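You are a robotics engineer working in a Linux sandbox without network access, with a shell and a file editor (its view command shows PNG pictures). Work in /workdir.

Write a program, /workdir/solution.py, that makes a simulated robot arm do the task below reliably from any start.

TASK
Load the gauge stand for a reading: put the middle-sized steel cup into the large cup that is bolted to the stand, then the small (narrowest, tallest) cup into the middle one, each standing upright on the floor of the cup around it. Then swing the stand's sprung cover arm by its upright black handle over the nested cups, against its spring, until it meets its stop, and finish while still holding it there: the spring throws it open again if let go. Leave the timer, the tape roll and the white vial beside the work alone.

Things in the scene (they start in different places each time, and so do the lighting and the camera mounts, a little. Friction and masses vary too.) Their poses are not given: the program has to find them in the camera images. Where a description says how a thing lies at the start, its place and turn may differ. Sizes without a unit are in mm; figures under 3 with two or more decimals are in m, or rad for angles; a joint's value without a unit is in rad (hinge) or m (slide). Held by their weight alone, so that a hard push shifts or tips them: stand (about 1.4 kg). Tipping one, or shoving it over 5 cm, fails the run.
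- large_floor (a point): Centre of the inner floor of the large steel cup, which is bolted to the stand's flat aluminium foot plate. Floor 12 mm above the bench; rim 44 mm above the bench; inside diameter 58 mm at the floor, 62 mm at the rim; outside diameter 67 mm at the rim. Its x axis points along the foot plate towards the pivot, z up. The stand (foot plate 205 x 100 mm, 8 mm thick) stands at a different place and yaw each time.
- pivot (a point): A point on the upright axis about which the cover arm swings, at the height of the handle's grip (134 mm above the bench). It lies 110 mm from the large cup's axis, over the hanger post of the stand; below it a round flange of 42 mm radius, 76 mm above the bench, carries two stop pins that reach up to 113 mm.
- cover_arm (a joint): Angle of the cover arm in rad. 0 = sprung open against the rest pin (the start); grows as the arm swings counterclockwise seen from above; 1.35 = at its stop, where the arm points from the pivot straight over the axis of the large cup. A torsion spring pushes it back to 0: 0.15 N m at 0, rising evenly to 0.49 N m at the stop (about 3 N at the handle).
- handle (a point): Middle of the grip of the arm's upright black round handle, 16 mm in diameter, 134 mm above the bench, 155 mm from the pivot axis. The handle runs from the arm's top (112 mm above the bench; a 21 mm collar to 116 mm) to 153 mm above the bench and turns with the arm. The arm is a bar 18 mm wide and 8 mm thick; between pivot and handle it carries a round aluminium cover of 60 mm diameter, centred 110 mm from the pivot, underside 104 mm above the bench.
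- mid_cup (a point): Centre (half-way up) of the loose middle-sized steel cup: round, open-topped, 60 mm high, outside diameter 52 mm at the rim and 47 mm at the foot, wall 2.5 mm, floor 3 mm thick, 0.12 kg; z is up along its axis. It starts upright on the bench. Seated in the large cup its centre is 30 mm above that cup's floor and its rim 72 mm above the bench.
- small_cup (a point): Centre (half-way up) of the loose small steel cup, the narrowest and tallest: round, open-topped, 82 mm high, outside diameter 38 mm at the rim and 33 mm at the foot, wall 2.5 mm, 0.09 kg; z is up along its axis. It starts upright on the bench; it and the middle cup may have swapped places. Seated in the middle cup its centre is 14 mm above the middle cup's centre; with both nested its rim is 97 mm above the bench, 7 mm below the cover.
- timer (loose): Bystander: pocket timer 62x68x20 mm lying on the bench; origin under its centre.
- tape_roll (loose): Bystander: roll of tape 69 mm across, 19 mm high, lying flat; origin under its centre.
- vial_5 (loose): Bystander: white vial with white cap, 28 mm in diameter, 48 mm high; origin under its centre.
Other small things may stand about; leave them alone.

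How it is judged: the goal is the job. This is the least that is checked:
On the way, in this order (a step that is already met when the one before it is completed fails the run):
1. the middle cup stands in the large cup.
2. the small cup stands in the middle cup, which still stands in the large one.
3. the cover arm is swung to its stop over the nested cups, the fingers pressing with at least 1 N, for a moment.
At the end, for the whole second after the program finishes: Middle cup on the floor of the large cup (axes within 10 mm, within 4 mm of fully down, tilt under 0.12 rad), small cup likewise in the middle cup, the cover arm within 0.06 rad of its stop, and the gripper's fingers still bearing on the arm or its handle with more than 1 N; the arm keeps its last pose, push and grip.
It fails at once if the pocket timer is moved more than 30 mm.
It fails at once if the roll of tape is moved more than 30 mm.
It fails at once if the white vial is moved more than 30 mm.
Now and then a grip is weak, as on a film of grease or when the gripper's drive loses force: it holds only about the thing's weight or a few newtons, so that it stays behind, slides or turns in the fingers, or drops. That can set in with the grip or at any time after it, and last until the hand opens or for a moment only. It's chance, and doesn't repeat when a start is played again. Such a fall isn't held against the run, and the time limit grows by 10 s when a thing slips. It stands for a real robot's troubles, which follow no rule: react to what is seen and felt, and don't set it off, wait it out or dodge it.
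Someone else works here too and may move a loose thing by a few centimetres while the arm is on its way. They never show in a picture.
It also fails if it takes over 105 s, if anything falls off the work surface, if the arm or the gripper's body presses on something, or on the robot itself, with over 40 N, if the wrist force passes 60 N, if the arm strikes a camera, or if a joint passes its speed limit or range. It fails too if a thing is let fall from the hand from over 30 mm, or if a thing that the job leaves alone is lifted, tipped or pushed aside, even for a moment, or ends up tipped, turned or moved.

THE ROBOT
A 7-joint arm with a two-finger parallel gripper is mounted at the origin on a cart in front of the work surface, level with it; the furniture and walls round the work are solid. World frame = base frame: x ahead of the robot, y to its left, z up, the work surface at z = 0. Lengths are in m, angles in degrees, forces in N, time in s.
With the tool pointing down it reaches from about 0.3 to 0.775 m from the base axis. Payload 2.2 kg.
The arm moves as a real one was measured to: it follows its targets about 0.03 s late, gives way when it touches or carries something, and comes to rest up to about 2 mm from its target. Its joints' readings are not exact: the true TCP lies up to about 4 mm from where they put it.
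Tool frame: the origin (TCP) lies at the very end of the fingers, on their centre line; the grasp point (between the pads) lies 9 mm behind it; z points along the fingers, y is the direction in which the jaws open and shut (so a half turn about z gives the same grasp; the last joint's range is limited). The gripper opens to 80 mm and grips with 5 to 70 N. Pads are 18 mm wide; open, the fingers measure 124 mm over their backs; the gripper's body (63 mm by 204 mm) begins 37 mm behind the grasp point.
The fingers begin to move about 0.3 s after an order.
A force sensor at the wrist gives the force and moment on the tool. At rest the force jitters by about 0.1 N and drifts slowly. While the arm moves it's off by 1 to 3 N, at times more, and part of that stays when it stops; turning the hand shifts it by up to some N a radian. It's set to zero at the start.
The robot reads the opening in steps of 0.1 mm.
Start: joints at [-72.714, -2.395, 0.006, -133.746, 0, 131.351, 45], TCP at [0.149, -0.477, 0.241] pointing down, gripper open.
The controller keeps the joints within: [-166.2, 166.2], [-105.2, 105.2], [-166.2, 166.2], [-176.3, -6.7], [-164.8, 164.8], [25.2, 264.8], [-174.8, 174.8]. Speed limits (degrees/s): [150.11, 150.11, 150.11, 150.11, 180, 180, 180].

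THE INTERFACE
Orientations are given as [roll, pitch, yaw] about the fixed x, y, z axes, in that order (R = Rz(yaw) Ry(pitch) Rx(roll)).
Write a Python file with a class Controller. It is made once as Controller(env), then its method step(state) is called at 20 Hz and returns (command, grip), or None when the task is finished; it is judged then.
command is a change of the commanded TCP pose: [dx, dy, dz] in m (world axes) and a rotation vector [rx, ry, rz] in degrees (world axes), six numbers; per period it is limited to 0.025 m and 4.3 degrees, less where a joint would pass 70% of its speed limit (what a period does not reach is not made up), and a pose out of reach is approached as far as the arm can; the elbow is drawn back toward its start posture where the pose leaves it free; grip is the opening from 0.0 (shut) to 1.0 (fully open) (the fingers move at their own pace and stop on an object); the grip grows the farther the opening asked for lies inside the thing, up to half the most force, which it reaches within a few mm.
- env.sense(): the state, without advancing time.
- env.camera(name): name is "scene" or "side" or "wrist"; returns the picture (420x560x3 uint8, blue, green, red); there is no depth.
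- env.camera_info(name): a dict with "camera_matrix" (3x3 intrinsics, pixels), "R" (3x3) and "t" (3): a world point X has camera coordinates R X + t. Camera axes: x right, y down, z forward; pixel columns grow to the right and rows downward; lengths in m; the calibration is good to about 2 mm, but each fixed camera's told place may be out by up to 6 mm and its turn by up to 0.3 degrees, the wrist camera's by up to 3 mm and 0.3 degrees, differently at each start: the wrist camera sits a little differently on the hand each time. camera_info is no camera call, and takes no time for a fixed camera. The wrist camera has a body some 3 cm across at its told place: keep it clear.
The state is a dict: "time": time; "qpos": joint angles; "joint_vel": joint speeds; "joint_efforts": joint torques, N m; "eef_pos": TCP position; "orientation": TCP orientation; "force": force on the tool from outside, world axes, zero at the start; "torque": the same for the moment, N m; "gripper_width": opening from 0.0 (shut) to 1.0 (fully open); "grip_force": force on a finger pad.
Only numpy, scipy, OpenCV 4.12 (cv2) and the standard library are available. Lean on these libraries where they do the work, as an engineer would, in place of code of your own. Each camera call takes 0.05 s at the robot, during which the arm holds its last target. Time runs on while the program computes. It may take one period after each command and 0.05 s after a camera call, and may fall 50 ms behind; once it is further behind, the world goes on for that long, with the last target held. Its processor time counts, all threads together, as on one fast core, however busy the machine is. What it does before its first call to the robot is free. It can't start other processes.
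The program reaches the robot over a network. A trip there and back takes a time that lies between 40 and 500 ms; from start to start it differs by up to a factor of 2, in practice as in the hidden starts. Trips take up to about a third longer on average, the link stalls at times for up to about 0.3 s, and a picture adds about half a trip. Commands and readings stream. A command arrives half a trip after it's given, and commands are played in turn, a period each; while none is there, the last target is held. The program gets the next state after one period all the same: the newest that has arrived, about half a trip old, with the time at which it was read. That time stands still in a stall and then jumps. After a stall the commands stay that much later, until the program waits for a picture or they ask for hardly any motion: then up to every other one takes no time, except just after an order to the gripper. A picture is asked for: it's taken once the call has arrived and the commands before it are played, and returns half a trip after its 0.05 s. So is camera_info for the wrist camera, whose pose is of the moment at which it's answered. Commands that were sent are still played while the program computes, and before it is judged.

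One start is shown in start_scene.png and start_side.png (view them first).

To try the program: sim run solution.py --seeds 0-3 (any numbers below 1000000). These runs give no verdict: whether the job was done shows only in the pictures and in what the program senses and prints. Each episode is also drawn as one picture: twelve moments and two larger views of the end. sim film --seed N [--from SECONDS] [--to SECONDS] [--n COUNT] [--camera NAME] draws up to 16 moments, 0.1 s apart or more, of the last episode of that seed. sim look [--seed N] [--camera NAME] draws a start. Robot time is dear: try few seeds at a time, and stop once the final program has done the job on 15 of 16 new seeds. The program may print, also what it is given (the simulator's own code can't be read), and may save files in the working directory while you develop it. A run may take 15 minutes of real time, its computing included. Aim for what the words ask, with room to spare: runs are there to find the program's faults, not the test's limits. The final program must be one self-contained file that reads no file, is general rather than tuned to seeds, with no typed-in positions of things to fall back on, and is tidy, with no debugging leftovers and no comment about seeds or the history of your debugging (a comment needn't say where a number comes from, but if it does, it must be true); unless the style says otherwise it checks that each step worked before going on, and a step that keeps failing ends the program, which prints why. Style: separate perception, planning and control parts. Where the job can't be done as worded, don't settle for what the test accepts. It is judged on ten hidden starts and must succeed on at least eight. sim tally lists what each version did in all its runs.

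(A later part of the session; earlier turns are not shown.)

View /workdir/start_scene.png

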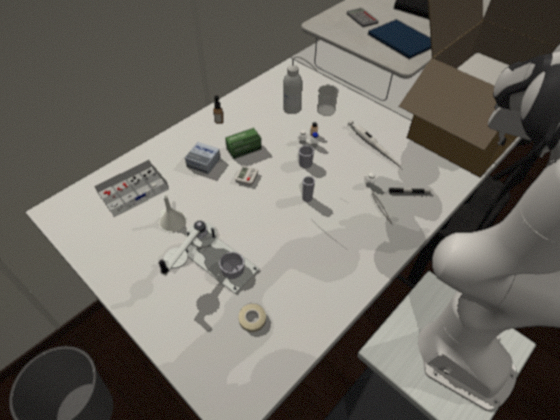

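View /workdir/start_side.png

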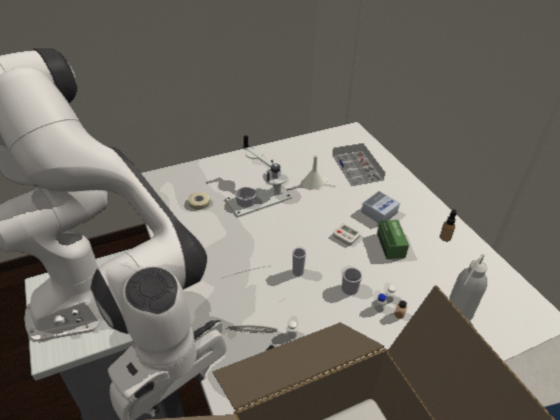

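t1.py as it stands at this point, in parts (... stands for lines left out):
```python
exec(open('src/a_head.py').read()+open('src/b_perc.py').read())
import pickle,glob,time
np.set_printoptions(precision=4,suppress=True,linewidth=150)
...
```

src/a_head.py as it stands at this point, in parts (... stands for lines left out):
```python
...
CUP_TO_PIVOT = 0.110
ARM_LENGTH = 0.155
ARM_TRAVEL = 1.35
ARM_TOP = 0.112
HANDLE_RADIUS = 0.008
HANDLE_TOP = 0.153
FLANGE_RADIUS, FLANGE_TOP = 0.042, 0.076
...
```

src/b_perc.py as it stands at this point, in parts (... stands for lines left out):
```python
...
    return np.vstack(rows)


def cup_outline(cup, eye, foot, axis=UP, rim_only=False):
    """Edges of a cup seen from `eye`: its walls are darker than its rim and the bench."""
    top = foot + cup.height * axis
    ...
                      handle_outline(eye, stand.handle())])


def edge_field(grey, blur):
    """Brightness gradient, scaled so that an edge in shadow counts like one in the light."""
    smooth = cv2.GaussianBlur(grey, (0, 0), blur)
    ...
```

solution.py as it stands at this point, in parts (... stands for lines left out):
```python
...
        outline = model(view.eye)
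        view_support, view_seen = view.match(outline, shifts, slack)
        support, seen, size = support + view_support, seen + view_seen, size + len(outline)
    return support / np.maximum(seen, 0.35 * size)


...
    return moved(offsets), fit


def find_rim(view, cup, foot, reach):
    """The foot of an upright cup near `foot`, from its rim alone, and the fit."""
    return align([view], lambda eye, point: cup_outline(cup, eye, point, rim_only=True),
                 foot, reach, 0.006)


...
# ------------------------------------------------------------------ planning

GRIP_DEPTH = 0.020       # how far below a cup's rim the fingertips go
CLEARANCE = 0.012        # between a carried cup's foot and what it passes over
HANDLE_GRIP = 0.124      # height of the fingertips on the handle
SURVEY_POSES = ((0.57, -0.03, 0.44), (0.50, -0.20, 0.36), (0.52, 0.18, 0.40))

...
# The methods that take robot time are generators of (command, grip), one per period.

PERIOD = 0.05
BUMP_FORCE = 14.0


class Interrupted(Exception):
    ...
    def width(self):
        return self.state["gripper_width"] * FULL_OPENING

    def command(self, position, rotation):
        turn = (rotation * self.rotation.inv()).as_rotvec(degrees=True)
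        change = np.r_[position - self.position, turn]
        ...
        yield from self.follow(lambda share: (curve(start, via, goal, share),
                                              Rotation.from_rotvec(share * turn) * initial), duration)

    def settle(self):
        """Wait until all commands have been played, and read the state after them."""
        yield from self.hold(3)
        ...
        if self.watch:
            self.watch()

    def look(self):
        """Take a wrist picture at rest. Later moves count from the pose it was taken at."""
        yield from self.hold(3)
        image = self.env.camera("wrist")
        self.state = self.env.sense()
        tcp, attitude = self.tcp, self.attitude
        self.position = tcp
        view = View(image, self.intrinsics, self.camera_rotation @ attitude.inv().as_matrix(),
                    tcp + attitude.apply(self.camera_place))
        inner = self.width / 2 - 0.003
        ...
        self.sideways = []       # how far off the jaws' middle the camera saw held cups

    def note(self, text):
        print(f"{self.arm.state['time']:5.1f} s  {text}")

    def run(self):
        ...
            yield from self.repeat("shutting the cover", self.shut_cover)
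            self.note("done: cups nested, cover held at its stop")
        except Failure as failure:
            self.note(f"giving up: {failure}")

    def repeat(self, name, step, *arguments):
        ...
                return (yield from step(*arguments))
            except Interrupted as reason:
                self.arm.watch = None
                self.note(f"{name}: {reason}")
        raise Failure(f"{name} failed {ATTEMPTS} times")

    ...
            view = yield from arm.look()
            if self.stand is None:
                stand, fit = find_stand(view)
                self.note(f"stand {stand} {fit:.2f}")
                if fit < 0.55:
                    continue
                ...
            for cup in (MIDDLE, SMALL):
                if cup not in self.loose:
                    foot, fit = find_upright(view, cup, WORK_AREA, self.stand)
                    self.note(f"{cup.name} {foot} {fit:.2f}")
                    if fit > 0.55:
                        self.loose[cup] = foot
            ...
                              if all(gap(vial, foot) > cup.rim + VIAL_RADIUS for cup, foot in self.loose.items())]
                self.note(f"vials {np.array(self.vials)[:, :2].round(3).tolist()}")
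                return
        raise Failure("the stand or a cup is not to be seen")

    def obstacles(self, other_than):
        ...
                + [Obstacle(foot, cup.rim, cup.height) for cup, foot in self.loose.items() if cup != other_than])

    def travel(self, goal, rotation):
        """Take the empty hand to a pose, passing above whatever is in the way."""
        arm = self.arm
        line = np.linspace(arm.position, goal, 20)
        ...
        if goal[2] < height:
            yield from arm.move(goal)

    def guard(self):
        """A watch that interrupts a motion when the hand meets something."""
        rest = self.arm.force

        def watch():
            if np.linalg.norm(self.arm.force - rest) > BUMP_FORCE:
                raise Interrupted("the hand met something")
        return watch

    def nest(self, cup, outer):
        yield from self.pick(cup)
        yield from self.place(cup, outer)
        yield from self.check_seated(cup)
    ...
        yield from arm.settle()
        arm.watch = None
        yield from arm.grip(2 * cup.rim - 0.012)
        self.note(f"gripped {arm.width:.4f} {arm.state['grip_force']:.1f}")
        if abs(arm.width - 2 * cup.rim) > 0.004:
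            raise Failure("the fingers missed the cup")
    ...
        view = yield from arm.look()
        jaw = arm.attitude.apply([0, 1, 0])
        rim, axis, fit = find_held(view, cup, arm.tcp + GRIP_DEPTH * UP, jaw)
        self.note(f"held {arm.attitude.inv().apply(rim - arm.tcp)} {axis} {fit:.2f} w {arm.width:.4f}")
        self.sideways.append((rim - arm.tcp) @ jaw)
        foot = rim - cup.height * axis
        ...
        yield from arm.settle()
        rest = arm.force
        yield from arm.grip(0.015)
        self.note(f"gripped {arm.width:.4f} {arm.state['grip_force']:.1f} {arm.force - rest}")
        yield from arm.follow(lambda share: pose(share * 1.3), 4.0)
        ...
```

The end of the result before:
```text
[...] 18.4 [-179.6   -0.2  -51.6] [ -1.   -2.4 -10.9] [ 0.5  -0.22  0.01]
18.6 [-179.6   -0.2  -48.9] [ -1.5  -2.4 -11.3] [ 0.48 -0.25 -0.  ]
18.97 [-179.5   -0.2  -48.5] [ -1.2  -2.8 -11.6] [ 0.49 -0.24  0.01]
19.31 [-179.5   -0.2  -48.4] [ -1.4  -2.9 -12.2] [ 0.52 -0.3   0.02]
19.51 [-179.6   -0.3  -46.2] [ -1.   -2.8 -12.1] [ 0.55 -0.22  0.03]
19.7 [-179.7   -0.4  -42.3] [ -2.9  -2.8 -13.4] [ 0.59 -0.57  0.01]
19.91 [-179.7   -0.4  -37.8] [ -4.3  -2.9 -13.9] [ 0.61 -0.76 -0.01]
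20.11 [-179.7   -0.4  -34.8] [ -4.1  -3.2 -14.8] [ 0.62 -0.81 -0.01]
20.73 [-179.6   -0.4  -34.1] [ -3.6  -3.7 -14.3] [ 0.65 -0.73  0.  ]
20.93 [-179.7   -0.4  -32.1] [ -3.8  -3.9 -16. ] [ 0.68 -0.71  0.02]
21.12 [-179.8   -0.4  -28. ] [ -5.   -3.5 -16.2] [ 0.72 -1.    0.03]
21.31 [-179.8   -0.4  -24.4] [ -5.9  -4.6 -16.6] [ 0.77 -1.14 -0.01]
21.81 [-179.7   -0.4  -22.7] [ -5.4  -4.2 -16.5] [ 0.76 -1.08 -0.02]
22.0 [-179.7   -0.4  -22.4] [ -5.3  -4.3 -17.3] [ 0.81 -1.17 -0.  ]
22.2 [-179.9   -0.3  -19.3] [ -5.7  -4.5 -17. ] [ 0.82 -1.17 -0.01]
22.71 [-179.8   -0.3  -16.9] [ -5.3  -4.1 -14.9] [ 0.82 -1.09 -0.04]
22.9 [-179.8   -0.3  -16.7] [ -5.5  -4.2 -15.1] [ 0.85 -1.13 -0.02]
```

```bash
cd /workdir; python3 - <<'E'
h=open('src/a_head.py').read()
h=h.replace("ARM_TOP = 0.112\n","ARM_TOP, ARM_WIDTH = 0.112, 0.018\nPLATE_ENDS, PLATE_WIDTH, PLATE_TOP = (-0.053, 0.152), 0.100, 0.007\n")
open('src/a_head.py','w').write(h)
p=open('src/b_perc.py').read()
p=p.replace('''def cup_outline''','''def straight(start, end, count):
    """A level straight edge of either polarity."""
    tangent = (end - start) / np.linalg.norm(end - start)
    rest = np.tile(np.r_[tangent, np.cross(UP, tangent), 0.0], (count, 1))
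    return np.hstack([np.linspace(start, end, count), rest])


def cup_outline''',1)
p=p.replace('''def edge_field''','''def plate_outline(eye, pivot, yaw):
    """The cup end of the foot plate with the large cup, for a stand turned about its pivot."""
    base, across = pivot - CUP_TO_PIVOT * heading(yaw), PLATE_WIDTH / 2 * heading(yaw + np.pi / 2)
    near = base + PLATE_ENDS[0] * heading(yaw) + PLATE_TOP * UP
    far = pivot + PLATE_TOP * UP
    return np.vstack([base_outline(eye, base, yaw), straight(near - across, near + across, 16),
                      straight(near - across, far - across, 24), straight(near + across, far + across, 24)])


def arm_outline(handle, direction):
    """The cover (first 48 rows) and the bar of an arm that runs from `handle` in this direction."""
    along, across = heading(direction), ARM_WIDTH / 2 * heading(direction + np.pi / 2)
    cover = handle + (ARM_LENGTH - CUP_TO_PIVOT) * along + COVER_TOP * UP
    near, far = (handle + length * along + (ARM_TOP - 0.002) * UP for length in (0.012, 0.125))
    return np.vstack([circle(cover, COVER_RADIUS, 0, count=48),
                      straight(near - across, far - across, 24), straight(near + across, far + across, 24)])


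def edge_field''',1)
p+='''def find_swung(view, handle, direction):
    """With the hand on the handle: the stand, the arm's opening and the poorer of their fits."""
    def arm_model(eye, x):
        return arm_outline(handle + x[:3], direction + x[3])

    turns = np.arange(-0.2, 0.2, 0.01)
    shifts = lattice(0.005, 0.001)
    scores = np.array([agreement([view], lambda eye: arm_outline(handle, direction + turn), shifts, 0.001)
                       for turn in turns])
    row, column = np.unravel_index(scores.argmax(), scores.shape)
    handle, direction = handle + shifts[column], direction + turns[row]
    x, arm_fit = polish([view], arm_model, np.array([0.0005, 0.0005, 0.0005, 0.005]))
    handle, direction = handle + x[:3], direction + x[3]
    outline = arm_outline(handle, direction)[:, :3]
    for part in (outline[:48], outline[48:]):
        view.hide(np.vstack([part, part - 0.006 * UP]))
    view.clear = cv2.erode(view.clear, np.ones((5, 5), np.uint8))

    pivot = handle + ARM_LENGTH * heading(direction)
    openings = np.arange(0.0, ARM_TRAVEL + 0.08, 0.01)
    scores = [agreement([view], lambda eye: plate_outline(eye, pivot, direction + ARM_TRAVEL - opening),
                        lattice(0.001, 0.001), 0.002).max() for opening in openings]
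    yaw = direction + ARM_TRAVEL - openings[np.argmax(scores)]
    x, plate_fit = polish([view], lambda eye, x: plate_outline(eye, pivot + x[0] * heading(yaw), yaw + x[1]),
                          np.array([0.0005, 0.003]))
    yaw += x[1]
    stand = Stand(pivot - CUP_TO_PIVOT * heading(yaw), wrap(yaw))
    return stand, direction + ARM_TRAVEL - yaw, min(arm_fit, plate_fit)


'''
open('src/b_perc.py','w').write(p)
E
sh build.sh; cat > t5.py <<'E'
exec(open('lib.py').read())
fs=sorted(glob.glob('data/r_*')); ims=[]
for f,idx in ((fs[0],[-1]),(fs[1],[-1]),(fs[2],[4,7,12]),(fs[3],range(3,13))):
    V,L=load(f)
    for i in idx:
        v=V[i]; t=time.process_time(); h=level(v.st['eef_pos']); d=np.radians(v.st['orientation'][2])
        s,o,fit=find_swung(v,h,d); print(s,round(o,3),round(fit,2),round(time.process_time()-t,2),(s.handle(o)-h))
        ims.append(draw(v,[plate_outline(v.eye,s.pivot,s.yaw),arm_outline(s.handle(o),s.yaw-1.35+o)],2)[:600,200:1000])
tile([ims[i] for i in (1,4,8,9,11,14)],2)
E
python3 t5.py
```

View /workdir/m.png

```text
Stand(base=array([0.4794, 0.0866, 0.0004]), yaw=np.float64(1.3052186146667824)) 0.345 0.54 1.21 [-0.0021  0.0011  0.0004]
Stand(base=array([ 0.5198,  0.0158, -0.0018]), yaw=np.float64(0.6983261073419156)) 0.435 0.5 0.49 [-0.0013  0.0002 -0.0018]
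Stand(base=array([ 0.4933,  0.1025, -0.0004]), yaw=np.float64(-0.10998237043840797)) 0.328 0.69 0.68 [ 0.0013  0.0016 -0.0004]
Stand(base=array([ 0.4935,  0.0331, -0.0005]), yaw=np.float64(0.3788297854421714)) 0.447 0.74 0.72 [-0.0015  0.0028 -0.0005]
Stand(base=array([ 0.4984,  0.0184, -0.0002]), yaw=np.float64(0.49340981836464604)) 0.497 0.73 0.73 [-0.004   0.0031 -0.0002]
Stand(base=array([ 0.5002,  0.1185, -0.0003]), yaw=np.float64(-0.25562318440412435)) 0.239 0.62 0.95 [ 0.0001 -0.0003 -0.0003]
Stand(base=array([ 0.4991,  0.1176, -0.001 ]), yaw=np.float64(-0.2515795609845335)) 0.474 0.75 0.66 [ 0.0002  0.0003 -0.001 ]
Stand(base=array([ 0.499 ,  0.1165, -0.0006]), yaw=np.float64(-0.25520749856168923)) 0.717 0.76 0.67 [ 0.0003 -0.0001 -0.0006]
Stand(base=array([ 0.4987,  0.1156, -0.0008]), yaw=np.float64(-0.25377266655025954)) 0.958 0.72 0.8 [ 0.0002  0.0004 -0.0008]
Stand(base=array([ 0.4983,  0.1144, -0.0018]), yaw=np.float64(-0.2438293732994783)) 1.155 0.81 0.78 [-0.0006  0.0002 -0.0018]
Stand(base=array([ 0.4983,  0.114 , -0.0019]), yaw=np.float64(-0.24387102435888686)) 1.26 0.78 1.28 [-0.0006  0.0002 -0.0019]
Stand(base=array([ 0.4984,  0.114 , -0.0016]), yaw=np.float64(-0.24599650076473178)) 1.278 0.7 1.25 [-0.0005  0.0003 -0.0016]
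Stand(base=array([ 0.4984,  0.1142, -0.0018]), yaw=np.float64(-0.246709521215553)) 1.301 0.6 1.28 [-0.0006  0.0003 -0.0018]
Stand(base=array([ 0.4984,  0.1141, -0.0019]), yaw=np.float64(-0.246987845973337)) 1.321 0.55 1.24 [-0.0006  0.0002 -0.0019]
Stand(base=array([ 0.4985,  0.1139, -0.0021]), yaw=np.float64(-0.24582543029686743)) 1.34 0.49 1.26 [-0.0005  0.0002 -0.0021]
```

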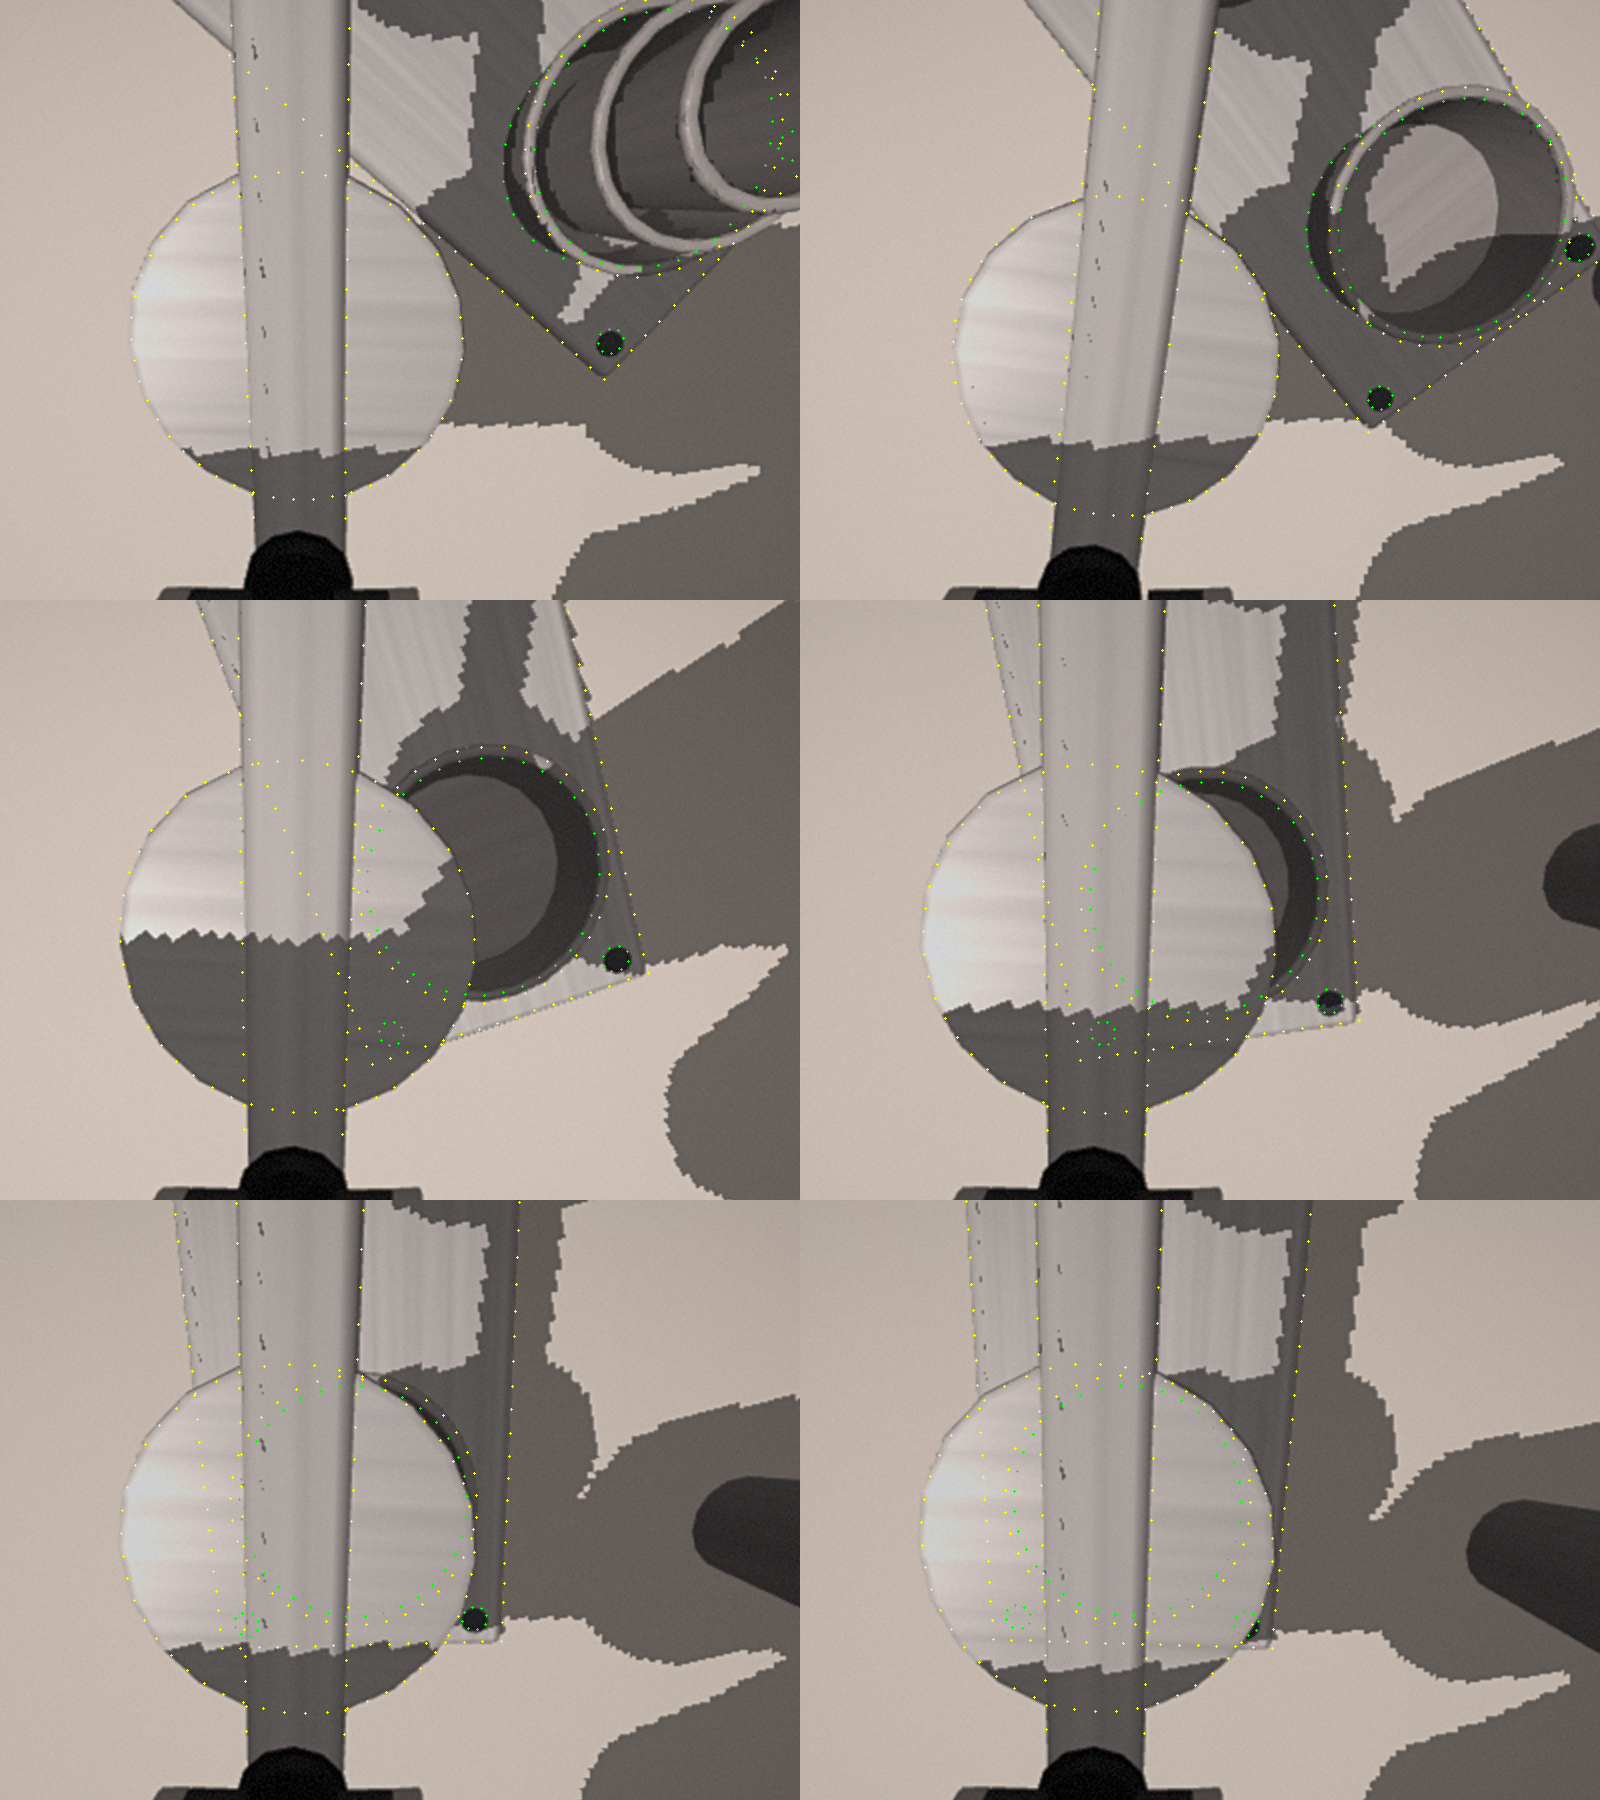

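```bash
cd /workdir; python3 - <<'E'
p=open('src/b_perc.py').read()
p=p.replace("0.35 * size)","0.3 * size)")
p=p.replace("straight(near - across, far - across, 24), straight(near + across, far + across, 24)])\n\n\ndef arm_outline","straight(near - across, far - across, 60), straight(near + across, far + across, 60)])\n\n\ndef arm_outline")
p=p.replace("far = pivot + PLATE_TOP * UP","far = pivot - 0.025 * heading(yaw) + PLATE_TOP * UP")
p=p.replace("def find_swung(view, handle, direction):","def find_swung(view, handle, direction, expected):")
p=p.replace("np.arange(0.0, ARM_TRAVEL + 0.08, 0.01)","np.arange(expected - 0.6, min(expected + 0.1, ARM_TRAVEL + 0.05), 0.01)")
p=p.replace("turns = np.arange(-0.2, 0.2, 0.01)","turns = np.arange(-0.12, 0.12, 0.01)")
open('src/b_perc.py','w').write(p)

p=open('src/c_plan.py').read()
p=p.replace("CLEARANCE = 0.012 ","CLEARANCE = 0.018 ").replace("HANDLE_GRIP = 0.124 ","HANDLE_GRIP = 0.122 ")
p+='''def hold_down_force(opening):
    """Downward force on the handle, in N. The spring alone would drag the stand over the bench.

    It is small while the handle is far out beside the foot plate, where more would tip the stand.
    """
    return np.interp(opening, (0.0, 0.25, 0.5, 0.75, 1.0), (2.5, 4.5, 8.0, 13.0, 18.0))


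'''
open('src/c_plan.py','w').write(p)

p=open('src/d_ctrl.py').read()
p=p.replace('''BUMP_FORCE = 14.0
''','''BUMP_FORCE = 9.0
TOUCH_FORCE = 2.5
STIFFNESS = 2300.0       # N/m, of the arm at the TCP
SENSOR_LEVER = 0.20      # from the wrist sensor to the fingertips
''')
p=p.replace('''    @property
    def width''','''    @property
    def moment(self):
        """In the tool frame."""
        return self.attitude.inv().apply(self.state["torque"])

    @property
    def width''')
p=p.replace('''    def look(self):
        """Take a wrist picture at rest. Later moves count from the pose it was taken at."""''','''    def look(self, touching=False):
        """Take a wrist picture at rest. Unless the hand touches something, moves count from there."""''')
p=p.replace('''        self.position = tcp
        view''','''        if not touching:
            self.position = tcp
        view''')
p=p.replace('''    def settle(self):''','''    def lower_until_touch(self, depth):
        """Sink slowly by up to `depth`; tell whether something was touched."""
        rest, floor = self.force[2], self.position[2] - depth
        while self.position[2] > floor and self.force[2] - rest < TOUCH_FORCE:
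            yield from self.command(self.position - 0.005 * PERIOD * UP, self.rotation)
        yield from self.settle()
        return self.force[2] - rest > TOUCH_FORCE / 2

    def settle(self):''')
p+='''class Crank:
    """Turns the gripped handle about the pivot, bearing down on it and yielding along the arm.

    Sideways force is taken from the wrist's moment, which drifts less than its force in a turn.
    """
    RATE = 0.28          # rad/s
    GAIN = 0.03          # share of a force error that is removed per period

    def __init__(self, arm, stand, offset):
        self.arm, self.stand, self.offset = arm, stand, offset
        self.rest_force, self.rest_moment = arm.force[2], arm.moment[1]
        self.angle = 0.0         # commanded
        self.lag = 0.0           # of the cover arm behind the command, as last seen
        self.extra = 0.0         # N, added to the downward force
        self.sink = self.inward = 0.0

    @property
    def press(self):
        return self.arm.force[2] - self.rest_force

    def wanted_press(self, angle):
        return hold_down_force(angle - self.lag) + self.extra

    def pose(self, depth):
        outward = heading(self.stand.arm_bearing(self.angle))
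        return (self.stand.handle(self.angle) + self.offset(self.angle) + (HANDLE_GRIP - depth) * UP
                - self.inward * outward), pointing_down(handle_yaw(self.stand, self.angle))

    def turn_to(self, goal):
        """Forward motion waits while the downward force falls short."""
        arm, rate = self.arm, 0.0
        deadline = arm.state["time"] + 4.0 + abs(goal - self.angle) / (0.5 * self.RATE)
        while abs(goal - self.angle) > 1e-4:
            if arm.state["time"] > deadline:
                raise Interrupted("the hand cannot bear down on the handle")
            reached = wrap(bearing(arm.tcp - self.stand.pivot) - self.stand.arm_bearing(0.0))
            wanted, left = self.wanted_press(reached), goal - self.angle
            allowed = 0.0 if left > 0 and self.press < 0.7 * wanted - 1.5 else self.RATE
            allowed = min(allowed, np.sqrt(abs(left)))
            rate += np.clip(allowed - rate, -0.05, 0.03)
            self.angle += np.clip(left, -rate * PERIOD, rate * PERIOD)
            self.sink = np.clip(self.sink + self.GAIN * (wanted - self.press) / STIFFNESS, -0.005, 0.008)
            pull = (arm.moment[1] - self.rest_moment) / SENSOR_LEVER
            self.inward += self.GAIN * pull / STIFFNESS
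            yield from arm.command(*self.pose(self.sink + self.wanted_press(self.angle) / STIFFNESS))


'''
open('src/d_ctrl.py','w').write(p)
E
cat > src/e_job.py <<'E'
# ----------------------------------------------------------------------- job

ATTEMPTS = 4
SURE_FIT = 0.55


class Job:
    def __init__(self, arm):
        self.arm = arm
        self.stand = None
        self.loose = {}          # foot of each cup known to stand on the bench
        self.seated = {}         # foot of each cup known to stand in the stand
        self.vials = []
        self.skew = 0.0          # how far off the jaws' middle the camera sees a gripped thing

    def note(self, text):
        print(f"{self.arm.state['time']:5.1f} s  {text}")

    def run(self):
        try:
            yield from self.survey()
            yield from self.repeat("middle cup", self.nest, MIDDLE, LARGE)
            yield from self.repeat("small cup", self.nest, SMALL, MIDDLE)
            yield from self.repeat("cover", self.shut_cover)
        except Failure as failure:
            self.note(f"giving up: {failure}")

    def repeat(self, name, step, *arguments):
        for _ in range(ATTEMPTS):
            try:
                return (yield from step(*arguments))
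            except Interrupted as reason:
                self.arm.watch = None
                self.note(f"{name}: {reason}")
        raise Failure(f"the step with the {name} failed {ATTEMPTS} times")

    def obstacles(self, other_than=None):
        return (stand_obstacles(self.stand)
                + [Obstacle(place, VIAL_RADIUS, VIAL_HEIGHT) for place in self.vials]
                + [Obstacle(foot, cup.rim, cup.height) for cup, foot in self.loose.items() if cup != other_than])

    def nest_obstacles(self):
        return [Obstacle(foot, cup.rim, cup.seat + cup.height) for cup, foot in self.seated.items()]

    def travel(self, goal, rotation):
        """Take the empty hand to a pose, passing above whatever is in the way."""
        arm = self.arm
        line = np.linspace(arm.position, goal, 20)
        height = 0.02 + max([0.08] + [o.height for o in self.obstacles() + self.nest_obstacles()
                                      if min(gap(point, o.place) for point in line) < o.radius + 0.07])
        if arm.position[2] < height - 0.002:
            yield from arm.move(level(arm.position, height))
        yield from arm.move(level(goal, max(goal[2], height)), rotation, 0.25)
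        if goal[2] < height:
            yield from arm.move(goal)

    def survey(self):
        arm = self.arm
        for pose in map(np.array, SURVEY_POSES):
            yield from arm.move(pose, pointing_down(0.0), 0.25, via=level(arm.position, pose[2]))
            view = yield from arm.look()
            if self.stand is None:
                stand, fit = find_stand(view)
                self.note(f"stand {stand} {fit:.2f}")  # DEV
                if fit < SURE_FIT:
                    continue
                self.stand, self.seated[LARGE] = stand, stand.seat(LARGE)
            self.vials += find_vials(view)
            for cup in (MIDDLE, SMALL):
                foot, fit = find_upright(view, cup, WORK_AREA, self.stand)
                self.note(f"{cup.name} {foot} {fit:.2f}")  # DEV
                if fit > SURE_FIT:
                    self.loose[cup] = foot
            if len(self.loose) == 2:
                self.vials = [vial for vial in self.vials
                              if all(gap(vial, foot) > cup.rim + VIAL_RADIUS for cup, foot in self.loose.items())]
                return
        raise Failure("the stand or a cup is not to be seen")

    # The cups

    def nest(self, cup, outer):
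        if cup not in self.loose:
            yield from self.search(cup)
        if cup not in self.seated:
            origin = yield from self.pick(cup)
            try:
                yield from self.carry(cup, outer)
                yield from self.insert(cup, outer)
            except Interrupted:
                yield from self.put_back(cup, origin)
                raise
            yield from self.inspect(cup)
        if cup not in self.seated:
            raise Interrupted(f"it does not stand in the {outer.name}")
        self.note(f"the {cup.name} stands in the {outer.name}")

    def inspect(self, cup):
        """Look down on the stand: update its pose and note whether the cup is seated in it."""
        arm = self.arm
        yield from self.travel(self.stand.base + 0.02 * heading(self.stand.yaw) + (0.14 + cup.height) * UP,
                               pointing_down(self.stand.yaw))
        view = yield from arm.look()
        stand, fit = refine_stand(view, self.stand)
        if fit < SURE_FIT:
            stand, fit = find_stand(view)
        if fit < GOOD_FIT:
            raise Failure("the stand is not where it was")
        self.note(f"stand {stand} {fit:.2f}")  # DEV
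        self.seated = {other: foot + stand.base - self.stand.base for other, foot in self.seated.items()}
        self.stand = stand
        foot, fit = find_rim(view, cup, stand.seat(cup), 0.011)
        self.note(f"seated {foot - stand.seat(cup)} {fit:.2f}")  # DEV
        if fit > SURE_FIT and foot[2] < stand.seat(cup)[2] + 0.005:
            self.seated[cup] = level(foot, stand.seat(cup)[2])
        return view

    def search(self, cup):
        """Find a cup that has gone astray."""
        arm = self.arm
        last = arm.position
        poses = [level(last, 0.30), *map(np.array, SURVEY_POSES)]
        if gap(last, self.stand.base) < 0.10:
            poses.insert(0, None)
        for pose in poses:
            if pose is None:
                view = yield from self.inspect(cup)
                if cup in self.seated:
                    return
            else:
                yield from self.travel(pose, pointing_down(self.stand.yaw))
                view = yield from arm.look()
            foot, fit = find_upright(view, cup, WORK_AREA, self.stand, 0.006)
            self.note(f"search {foot} {fit:.2f}")  # DEV
            if fit > SURE_FIT:
                self.loose[cup] = foot
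                return
        raise Failure(f"the {cup.name} is lost")

    def pick(self, cup):
        """Grip the cup by its top; returns the hand pose at which it was gripped."""
        arm = self.arm
        for _ in range(ATTEMPTS):
            expected = self.loose[cup]
            yaw = grasp_yaw(expected + (cup.height - GRIP_DEPTH) * UP, self.stand.yaw,
                            self.obstacles(cup) + self.nest_obstacles())
            yield from self.travel(expected + (cup.height + 0.025) * UP, pointing_down(yaw))
            view = yield from arm.look()
            foot, fit = find_upright(view, cup, around(expected, 0.09), self.stand, 0.006)
            self.note(f"hover {cup.name} yaw {yaw:.2f} {foot} {fit:.2f}")  # DEV
            if fit < GOOD_FIT:
                del self.loose[cup]
                raise Interrupted("it is no longer where it was")
            self.loose[cup] = foot
            if gap(foot, expected) < 0.010:
                break
        above = arm.position
        try:
            arm.guard()
            yield from arm.move(foot + (cup.height - GRIP_DEPTH) * UP, speed=0.06,
                                via=foot + (cup.height + 0.015) * UP)
            yield from arm.settle()
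            arm.watch = None
            yield from arm.grip(2 * cup.rim - 0.014)
            self.note(f"gripped {arm.width:.4f} {arm.state['grip_force']:.1f}")  # DEV
            if not holds(arm, cup):
                raise Interrupted("the fingers missed it")
        except Interrupted:
            arm.watch = None
            yield from arm.grip(FULL_OPENING)
            yield from arm.move(above)
            raise
        del self.loose[cup]
        return arm.position, arm.rotation

    def carry(self, cup, outer):
        """Bring the cup over the one it goes into."""
        arm = self.arm
        hang = cup.height - GRIP_DEPTH
        target = self.seated[outer]
        entry = target[2] + outer.height + CLEARANCE
        via, height = carry_route(level(arm.position), level(target), entry, self.obstacles())

        def watch():
            if not holds(arm, cup):
                raise Interrupted("it slipped out of the fingers")

        arm.watch = watch
        yield from arm.move(level(arm.position, height + hang), speed=0.1)
        yield from arm.move(level(target, height + hang), pointing_down(self.stand.yaw), 0.12,
                            via=level(via, height + hang))
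        if height > entry:
            yield from arm.move(level(target, entry + hang), speed=0.1)

    def insert(self, cup, outer):
        """Line the cup up by sight, lower it onto the floor of the outer cup and let go."""
        arm = self.arm
        view = yield from arm.look()
        arm.watch()
        jaw = arm.attitude.apply([0, 1, 0])
        rim, axis, fit = find_held(view, cup, arm.tcp + GRIP_DEPTH * UP, jaw)
        self.note(f"held {arm.attitude.inv().apply(rim - arm.tcp)} {axis} {fit:.2f} w {arm.width:.4f}")  # DEV
        if fit < GOOD_FIT:
            raise Interrupted("it is not seen in the fingers")
        self.skew = np.clip((rim - arm.tcp) @ jaw, -0.003, 0.003)
        foot = rim - cup.height * axis
        view.hide(np.vstack([circle(rim, cup.rim + 0.001, 0, axis), circle(foot, cup.foot + 0.001, 0, axis)])[:, :3])
        target, fit = find_rim(view, outer, self.seated[outer], 0.008, rise=0.0)
        self.note(f"target {target - self.seated[outer]} {fit:.2f}")  # DEV
        if fit < GOOD_FIT:
            raise Interrupted(f"the {outer.name} is not seen below it")

        righting = Rotation.from_rotvec(np.cross(axis, UP))
        seat = target + (cup.seat - outer.seat) * UP + righting.apply(arm.tcp - foot)
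        yield from arm.move(seat + (target[2] + outer.height + 0.006 - cup.seat) * UP, righting * arm.rotation)
        arm.guard()
        yield from arm.move(seat + 0.005 * UP, speed=0.05)
        yield from arm.settle()
        arm.watch = None
        touched = yield from arm.lower_until_touch(0.010)
        self.note(f"lowered {touched} {arm.tcp[2] - seat[2]:.4f} {arm.position[2] - seat[2]:.4f}")  # DEV
        if holds(arm, cup) and not touched and arm.tcp[2] > seat[2]:
            raise Interrupted("it did not reach the floor")
        yield from arm.grip(FULL_OPENING)

    def put_back(self, cup, origin):
        """Free the hand after a mishap: a cup that is still held returns to where it stood."""
        arm = self.arm
        arm.watch = None
        yield from arm.settle()
        if holds(arm, cup):
            position, rotation = origin
            height = position[2] + SMALL.seat + SMALL.height + CLEARANCE
            via, height = carry_route(level(arm.position), level(position), height - position[2], self.obstacles())
            height += position[2]
            yield from arm.move(level(arm.position, height), speed=0.1)
            yield from arm.move(level(position, height), rotation, 0.15, via=level(via, height))
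            yield from arm.move(position + (GRIP_DEPTH + 0.002) * UP, speed=0.1)
            yield from arm.settle()
            yield from arm.lower_until_touch(GRIP_DEPTH + 0.006)
        yield from arm.grip(FULL_OPENING)

    # The cover

    def shut_cover(self):
        arm, stand = self.arm, self.stand
        above = stand.handle() + (HANDLE_TOP + 0.022) * UP
        yield from self.travel(above, pointing_down(handle_yaw(stand, 0.0)))
        view = yield from arm.look()
        handle, fit = align([view], handle_outline, stand.handle(), 0.008)
        self.note(f"handle {handle - stand.handle()} {fit:.2f}")  # DEV
        if fit < GOOD_FIT:
            yield from self.inspect(SMALL)
            raise Interrupted("the handle is not where it was")

        def offset(opening):
            return ((handle - stand.handle()) * max(1 - opening / ARM_TRAVEL, 0)
                    + self.skew * heading(handle_yaw(stand, opening) + np.pi / 2))

        crank = Crank(arm, stand, offset)
        try:
            yield from self.take_handle(crank.pose(0.0)[0])
            yield from self.swing(crank)
        except Interrupted:
            arm.watch = None
            yield from crank.turn_to(min(crank.lag, crank.angle))
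            yield from arm.grip(0.05)
            arm.opening = FULL_OPENING
            yield from arm.move(level(arm.position, above[2]))
            del self.seated[SMALL]
            yield from self.inspect(SMALL)
            if SMALL not in self.seated:
                raise Failure("the cups are no longer nested")
            raise

    def take_handle(self, grasp):
        arm = self.arm
        arm.opening = 0.04
        arm.guard()
        yield from arm.move(grasp, speed=0.06, via=grasp + 0.04 * UP)
        yield from arm.settle()
        arm.watch = None
        yield from arm.grip(2 * HANDLE_RADIUS - 0.002)

        def watch():
            if abs(arm.width - 2 * HANDLE_RADIUS) > 0.004 or arm.state["grip_force"] < 0.2:
                raise Interrupted("the fingers do not hold the handle")

        watch()
        arm.watch = watch

    def swing(self, crank):
        """Swing the arm in stages, measuring its angle on the stand after each, and lean on the stop."""
        arm = self.arm
        stop = ARM_TRAVEL + 0.022
        for goal in (0.7, 1.2, stop, stop, stop):
            yield from crank.turn_to(goal + crank.lag)
            view = yield from arm.look(touching=True)
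            arm.watch()
            expected = min(goal, ARM_TRAVEL)
            stand, opening, fit = find_swung(view, level(arm.tcp, self.stand.base[2]),
                                             self.stand.arm_bearing(crank.angle) - np.pi, expected)
            self.note(f"swung {crank.angle:.3f} {opening:.3f} {fit:.2f} moved {stand.base - self.stand.base} {stand.yaw - self.stand.yaw:.3f} press {crank.press:.1f} m {arm.moment.round(2)} sink {crank.sink:.4f} in {crank.inward:.4f} w {arm.width:.4f} {arm.state['grip_force']:.1f}")  # DEV
            if fit < 0.35:
                continue
            if goal == stop and opening > ARM_TRAVEL - 0.02:
                self.note(f"the cover is held at its stop: {opening:.3f} rad seen, "
                          f"grip {arm.state['grip_force']:.0f} N")
                return
            crank.lag = crank.angle - opening
            if gap(stand.base, self.stand.base) > 0.035:
                raise Failure("the stand slides on the bench")
            if gap(stand.base, self.stand.base) > 0.008:
                crank.extra += 4.0
        raise Failure("the cover is not seen at its stop")


class Controller:
    def __init__(self, env):
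        self.arm = Arm(env)
        self.commands = Job(self.arm).run()

    def step(self, state):
        if state["time"] >= self.arm.state["time"]:
            self.arm.state = state
        return next(self.commands, None)
E
python3 - <<'E'
p=open('src/d_ctrl.py').read()
p=p.replace('''    def command(self''','''    def guard(self):
        """From now on, interrupt when the hand meets something."""
        rest = self.force

        def watch():
            if np.linalg.norm(self.force - rest) > BUMP_FORCE:
                raise Interrupted("the hand met something")

        self.watch = watch

    def command(self''')
p=p.replace('''class Crank''','''def holds(arm, cup):
    return abs(arm.width - 2 * cup.rim) < 0.006


class Crank''')
open('src/d_ctrl.py','w').write(p)
p=open('src/b_perc.py').read()
p=p.replace("def find_rim(view, cup, foot, reach):","def find_rim(view, cup, foot, reach, rise=0.006):").replace("foot, reach, 0.006)","foot, reach, rise)")
open('src/b_perc.py','w').write(p)
E
cat > build.sh <<'E'
cat src/[a-e]_*.py | grep -v '# DEV$' > solution.py; cat src/[a-e]_*.py src/z_dev.py > dev.py
E
sh build.sh; sim run dev.py --seeds 3-6
```

```text
seed 3: ran (44.48 s, 1.35 s of it while the program computed)
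  peaks (forces smoothed over 0.04 s; joint_speed as a share of its limit): {'wrist_N': 9.67, 'joint_speed': 0.45}; upsets: ['cup_mid was moved 25 mm at 5.0 s']
  printed:
    Traceback (most recent call last):
      File "/workdir/dev.py", line 1087, in step
        try: r = super().step(state)
                 ~~~~~~~~~~~~^^^^^^^
      File "/workdir/dev.py", line 1065, in step
        return next(self.commands, None)
      File "/workdir/dev.py", line 763, in run
        yield from self.repeat("cover", self.shut_cover)
      File "/workdir/dev.py", line 770, in repeat
        return (yield from step(*arguments))
                ^^^^^^^^^^^^^^^^^^^^^^^^^^^
      File "/workdir/dev.py", line 1002, in shut_cover
        yield from self.swing(crank)
      File "/workdir/dev.py", line 1037, in swing
        view = yield from arm.look(touching=True)
                          ~~~~~~~~^^^^^^^^^^^^^^^
    TypeError: _dev_look() got an unexpected keyword argument 'touching'
      3.5 s  stand Stand(base=array([0.5676, 0.125 , 0.0027]), yaw=np.float64(0.05205612767494812)) 0.72
      3.5 s  middle cup [ 0.5201 -0.2385  0.    ] 0.74
      3.5 s  small cup [ 0.5055 -0.0665  0.    ] 0.75
      6.4 s  hover middle cup yaw 0.05 [ 0.5049 -0.2204  0.0038] 0.85
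      7.8 s  hover middle cup yaw 0.05 [ 0.5044 -0.2208  0.002 ] 0.86
      9.9 s  gripped 0.0509 35.0
     14.3 s  held [-0.0008  0.0003 -0.0178] [0.0078 0.0004 1.    ] 0.58 w 0.0509
     14.3 s  target [-0.0016 -0.001   0.    ] 0.77
     18.1 s  lowered True -0.0030 -0.0050
     21.0 s  stand Stand(base=array([0.5653, 0.1247, 0.002 ]), yaw=np.float64(0.04589511154766589)) 0.70
     21.0 s  seated [ 0.0006  0.0004 -0.0026] 0.71
     21.0 s  the middle cup stands in the large cup
     23.1 s  hover small cup yaw 0.05 [ 0.5026 -0.0691  0.001 ] 0.88
     25.4 s  gripped 0.0353 35.0
     28.5 s  held [-0.0001  0.0002 -0.0206] [-0.0014 -0.0001  1.    ] 0.58 w 0.0353
     28.5 s  target [ 0.0004 -0.001   0.    ] 0.71
     32.5 s  lowered True -0.0006 -0.0035
     35.5 s  stand Stand(base=array([0.5656, 0.1247, 0.0022]), yaw=np.float64(0.046730801132763775)) 0.68
     35.5 s  seated [ 0.001  0.    -0.003] 0.78
     35.5 s  the small cup stands in the middle cup
     37.8 s  handle [-0.001  -0.0014  0.    ] 0.60
    Traceback (most recent call last):
      File "/workdir/dev.py", line 1087, in step
        try: r = super().step(state)
                 ~~~~~~~~~~~~^^^^^^^
      File "/workdir/dev.py", line 1065, in step
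        return next(self.commands, None)
      File "/workdir/dev.py", line 763, in run
        yield from self.repeat("cover", self.shut_cover)
      File "/workdir/dev.py", line 770, in repeat
        return (yield from step(*arguments))
                ^^^^^^^^^^^^^^^^^^^^^^^^^^^
      File "/workdir/dev.py", line 1002, in shut_cover
        yield from self.swing(crank)
      File "/workdir/dev.py", line 1037, in swing
        view = yield from arm.look(touching=True)
                          ~~~~~~~~^^^^^^^^^^^^^^^
    TypeError: _dev_look() got an unexpected keyword argument 'touching'
    
    /workdir/data/r_225440944.pkl
seed 4: ran (42.16 s, 1.09 s of it while the program computed)
  peaks (forces smoothed over 0.04 s; joint_speed as a share of its limit): {'wrist_N': 9.84, 'joint_speed': 0.44}
  printed:
    Traceback (most recent call last):
      File "/workdir/dev.py", line 1087, in step
        try: r = super().step(state)
                 ~~~~~~~~~~~~^^^^^^^
      File "/workdir/dev.py", line 1065, in step
        return next(self.commands, None)
      File "/workdir/dev.py", line 763, in run
        yield from self.repeat("cover", self.shut_cover)
      File "/workdir/dev.py", line 770, in repeat
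        return (yield from step(*arguments))
                ^^^^^^^^^^^^^^^^^^^^^^^^^^^
      File "/workdir/dev.py", line 1002, in shut_cover
        yield from self.swing(crank)
      File "/workdir/dev.py", line 1037, in swing
        view = yield from arm.look(touching=True)
                          ~~~~~~~~^^^^^^^^^^^^^^^
    TypeError: _dev_look() got an unexpected keyword argument 'touching'
      3.5 s  stand Stand(base=array([ 0.5383,  0.0822, -0.0047]), yaw=np.float64(-0.2473380560073801)) 0.69
      3.5 s  middle cup [ 0.66  -0.141  0.   ] 0.70
      3.5 s  small cup [ 0.5174 -0.1286  0.    ] 0.78
      6.3 s  hover middle cup yaw -0.25 [ 0.6585 -0.1436  0.0004] 0.91
      8.6 s  gripped 0.0492 35.0
     12.0 s  held [-0.0012 -0.0002 -0.017 ] [-0.0022  0.0006  1.    ] 0.73 w 0.0492
     12.0 s  target [-0.0016 -0.002   0.    ] 0.80
     15.2 s  lowered True 0.0004 -0.0023
     18.1 s  stand Stand(base=array([ 0.5368,  0.0808, -0.0025]), yaw=np.float64(-0.2530140779222301)) 0.72
     18.1 s  seated [ 0.001   0.     -0.0024] 0.82
     18.1 s  the middle cup stands in the large cup
     20.3 s  hover small cup yaw -0.25 [ 0.5126 -0.1314 -0.0024] 0.96
     22.6 s  gripped 0.0353 35.0
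     25.8 s  held [ 0.0004 -0.0001 -0.0207] [-0.0017  0.0004  1.    ] 0.75 w 0.0353
     25.8 s  target [ 0.0006 -0.0006  0.    ] 0.82
     29.6 s  lowered True 0.0001 -0.0028
     32.5 s  stand Stand(base=array([ 0.5367,  0.081 , -0.0032]), yaw=np.float64(-0.2536977463870613)) 0.68
     32.5 s  seated [-0.0004  0.0024 -0.0016] 0.87
     32.5 s  the small cup stands in the middle cup
     35.3 s  handle [-0.0004  0.      0.    ] 0.70
    Traceback (most recent call last):
      File "/workdir/dev.py", line 1087, in step
        try: r = super().step(state)
                 ~~~~~~~~~~~~^^^^^^^
      File "/workdir/dev.py", line 1065, in step
        return next(self.commands, None)
      File "/workdir/dev.py", line 763, in run
        yield from self.repeat("cover", self.shut_cover)
      File "/workdir/dev.py", line 770, in repeat
        return (yield from step(*arguments))
                ^^^^^^^^^^^^^^^^^^^^^^^^^^^
      File "/workdir/dev.py", line 1002, in shut_cover
        yield from self.swing(crank)
      File "/workdir/dev.py", line 1037, in swing
        view = yield from arm.look(touching=True)
                          ~~~~~~~~^^^^^^^^^^^^^^^
    TypeError: _dev_look() got an unexpected keyword argument 'touching'
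    
    /workdir/data/r_225440385.pkl
seed 5: ran (44.32 s, 1.23 s of it while the program computed)
  peaks (forces smoothed over 0.04 s; joint_speed as a share of its limit): {'wrist_N': 10.12, 'joint_speed': 0.45}
  printed:
    Traceback (most recent call last):
      File "/workdir/dev.py", line 1087, in step
        try: r = super().step(state)
                 ~~~~~~~~~~~~^^^^^^^
      File "/workdir/dev.py", line 1065, in step
        return next(self.commands, None)
      File "/workdir/dev.py", line 763, in run
        yield from self.repeat("cover", self.shut_cover)
      File "/workdir/dev.py", line 770, in repeat
        return (yield from step(*arguments))
                ^^^^^^^^^^^^^^^^^^^^^^^^^^^
      File "/workdir/dev.py", line 1002, in shut_cover
        yield from self.swing(crank)
      File "/workdir/dev.py", line 1037, in swing
        view = yield from arm.look(touching=True)
                          ~~~~~~~~^^^^^^^^^^^^^^^
    TypeError: _dev_look() got an unexpected keyword argument 'touching'
      3.7 s  stand Stand(base=array([ 0.532 ,  0.1494, -0.0004]), yaw=np.float64(0.14835941791803992)) 0.68
      3.7 s  middle cup [ 0.4364 -0.1286  0.    ] 0.74
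      3.7 s  small cup [ 0.5394 -0.2014  0.    ] 0.78
      6.5 s  hover middle cup yaw 0.15 [ 0.4332 -0.1312  0.0004] 0.90
      8.7 s  gripped 0.0494 34.7
     12.3 s  held [-0.0015  0.0007 -0.0181] [-0.0093 -0.0014  1.    ] 0.70 w 0.0494
     12.3 s  target [-0.003  -0.0004  0.    ] 0.82
     16.1 s  lowered True -0.0012 -0.0045
     19.0 s  stand Stand(base=array([ 0.5286,  0.1495, -0.0009]), yaw=np.float64(0.139857034528577)) 0.75
     19.0 s  seated [ 0.002   0.0006 -0.0016] 0.79
     19.0 s  the middle cup stands in the large cup
     21.5 s  hover small cup yaw 0.14 [ 0.5358 -0.204  -0.0012] 0.97
     23.8 s  gripped 0.0366 35.0
     28.2 s  held [ 0.0001  0.0005 -0.0207] [-0.007 -0.001  1.   ] 0.77 w 0.0366
     28.2 s  target [ 0.     -0.0006  0.    ] 0.76
     32.1 s  lowered True -0.0006 -0.0035
     35.0 s  stand Stand(base=array([ 0.5281,  0.1495, -0.0017]), yaw=np.float64(0.1401671482372472)) 0.72
     35.0 s  seated [ 0.0014  0.0034 -0.0018] 0.84
     35.0 s  the small cup stands in the middle cup
     37.5 s  handle [-0.003 -0.002  0.   ] 0.67
    Traceback (most recent call last):
      File "/workdir/dev.py", line 1087, in step
        try: r = super().step(state)
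                 ~~~~~~~~~~~~^^^^^^^
      File "/workdir/dev.py", line 1065, in step
        return next(self.commands, None)
      File "/workdir/dev.py", line 763, in run
        yield from self.repeat("cover", self.shut_cover)
      File "/workdir/dev.py", line 770, in repeat
        return (yield from step(*arguments))
                ^^^^^^^^^^^^^^^^^^^^^^^^^^^
      File "/workdir/dev.py", line 1002, in shut_cover
        yield from self.swing(crank)
      File "/workdir/dev.py", line 1037, in swing
        view = yield from arm.look(touching=True)
                          ~~~~~~~~^^^^^^^^^^^^^^^
    TypeError: _dev_look() got an unexpected keyword argument 'touching'
    
    /workdir/data/r_225442037.pkl
seed 6: ran (42.73 s, 1.28 s of it while the program computed)
  peaks (forces smoothed over 0.04 s; joint_speed as a share of its limit): {'wrist_N': 10.23, 'joint_speed': 0.46}
  printed:
    Traceback (most recent call last):
      File "/workdir/dev.py", line 1087, in step
        try: r = super().step(state)
                 ~~~~~~~~~~~~^^^^^^^
      File "/workdir/dev.py", line 1065, in step
        return next(self.commands, None)
      File "/workdir/dev.py", line 763, in run
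        yield from self.repeat("cover", self.shut_cover)
      File "/workdir/dev.py", line 770, in repeat
        return (yield from step(*arguments))
                ^^^^^^^^^^^^^^^^^^^^^^^^^^^
      File "/workdir/dev.py", line 1002, in shut_cover
        yield from self.swing(crank)
      File "/workdir/dev.py", line 1037, in swing
        view = yield from arm.look(touching=True)
                          ~~~~~~~~^^^^^^^^^^^^^^^
    TypeError: _dev_look() got an unexpected keyword argument 'touching'
      3.7 s  stand Stand(base=array([0.5083, 0.1071, 0.0004]), yaw=np.float64(-0.07499919788151554)) 0.68
      3.7 s  middle cup [ 0.449 -0.128  0.   ] 0.75
      3.7 s  small cup [ 0.56   -0.1834  0.    ] 0.76
      6.5 s  hover middle cup yaw -0.07 [ 0.4465 -0.1306  0.0034] 0.92
      8.6 s  gripped 0.0503 35.0
     11.8 s  held [-0.0003  0.0009 -0.0195] [-0.0025  0.0002  1.    ] 0.82 w 0.0503
     11.8 s  target [-0.002 -0.002  0.   ] 0.77
     15.0 s  lowered True 0.0020 -0.0005
     18.0 s  stand Stand(base=array([0.5073, 0.1057, 0.002 ]), yaw=np.float64(-0.07716281075714891)) 0.67
     18.0 s  seated [ 0.0002  0.0004 -0.001 ] 0.88
     18.0 s  the middle cup stands in the large cup
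     20.4 s  hover small cup yaw -0.08 [ 0.5575 -0.1859  0.0034] 0.93
     22.6 s  gripped 0.0359 35.0
     26.6 s  held [-0.0001  0.0008 -0.0203] [ 0.003  -0.0002  1.    ] 0.74 w 0.0359
     26.6 s  target [-0.0004 -0.001   0.    ] 0.77
     30.3 s  lowered True 0.0006 -0.0025
     33.2 s  stand Stand(base=array([0.5067, 0.1059, 0.0017]), yaw=np.float64(-0.07702990992042354)) 0.66
     33.2 s  seated [ 0.0004  0.     -0.0006] 0.89
     33.2 s  the small cup stands in the middle cup
     35.6 s  handle [-0.0016  0.0006  0.    ] 0.67
    Traceback (most recent call last):
      File "/workdir/dev.py", line 1087, in step
        try: r = super().step(state)
                 ~~~~~~~~~~~~^^^^^^^
      File "/workdir/dev.py", line 1065, in step
        return next(self.commands, None)
      File "/workdir/dev.py", line 763, in run
        yield from self.repeat("cover", self.shut_cover)
      File "/workdir/dev.py", line 770, in repeat
        return (yield from step(*arguments))
                ^^^^^^^^^^^^^^^^^^^^^^^^^^^
      File "/workdir/dev.py", line 1002, in shut_cover
        yield from self.swing(crank)
      File "/workdir/dev.py", line 1037, in swing
        view = yield from arm.look(touching=True)
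                          ~~~~~~~~^^^^^^^^^^^^^^^
    TypeError: _dev_look() got an unexpected keyword argument 'touching'
    
    /workdir/data/r_225433221.pkl
seed 3 drawn, picture: /workdir/pics/film_15_3.png
seed 4 drawn, picture: /workdir/pics/film_15_4.png
seed 5 drawn, picture: /workdir/pics/film_15_5.png
seed 6 drawn, picture: /workdir/pics/film_15_6.png
4 run
```

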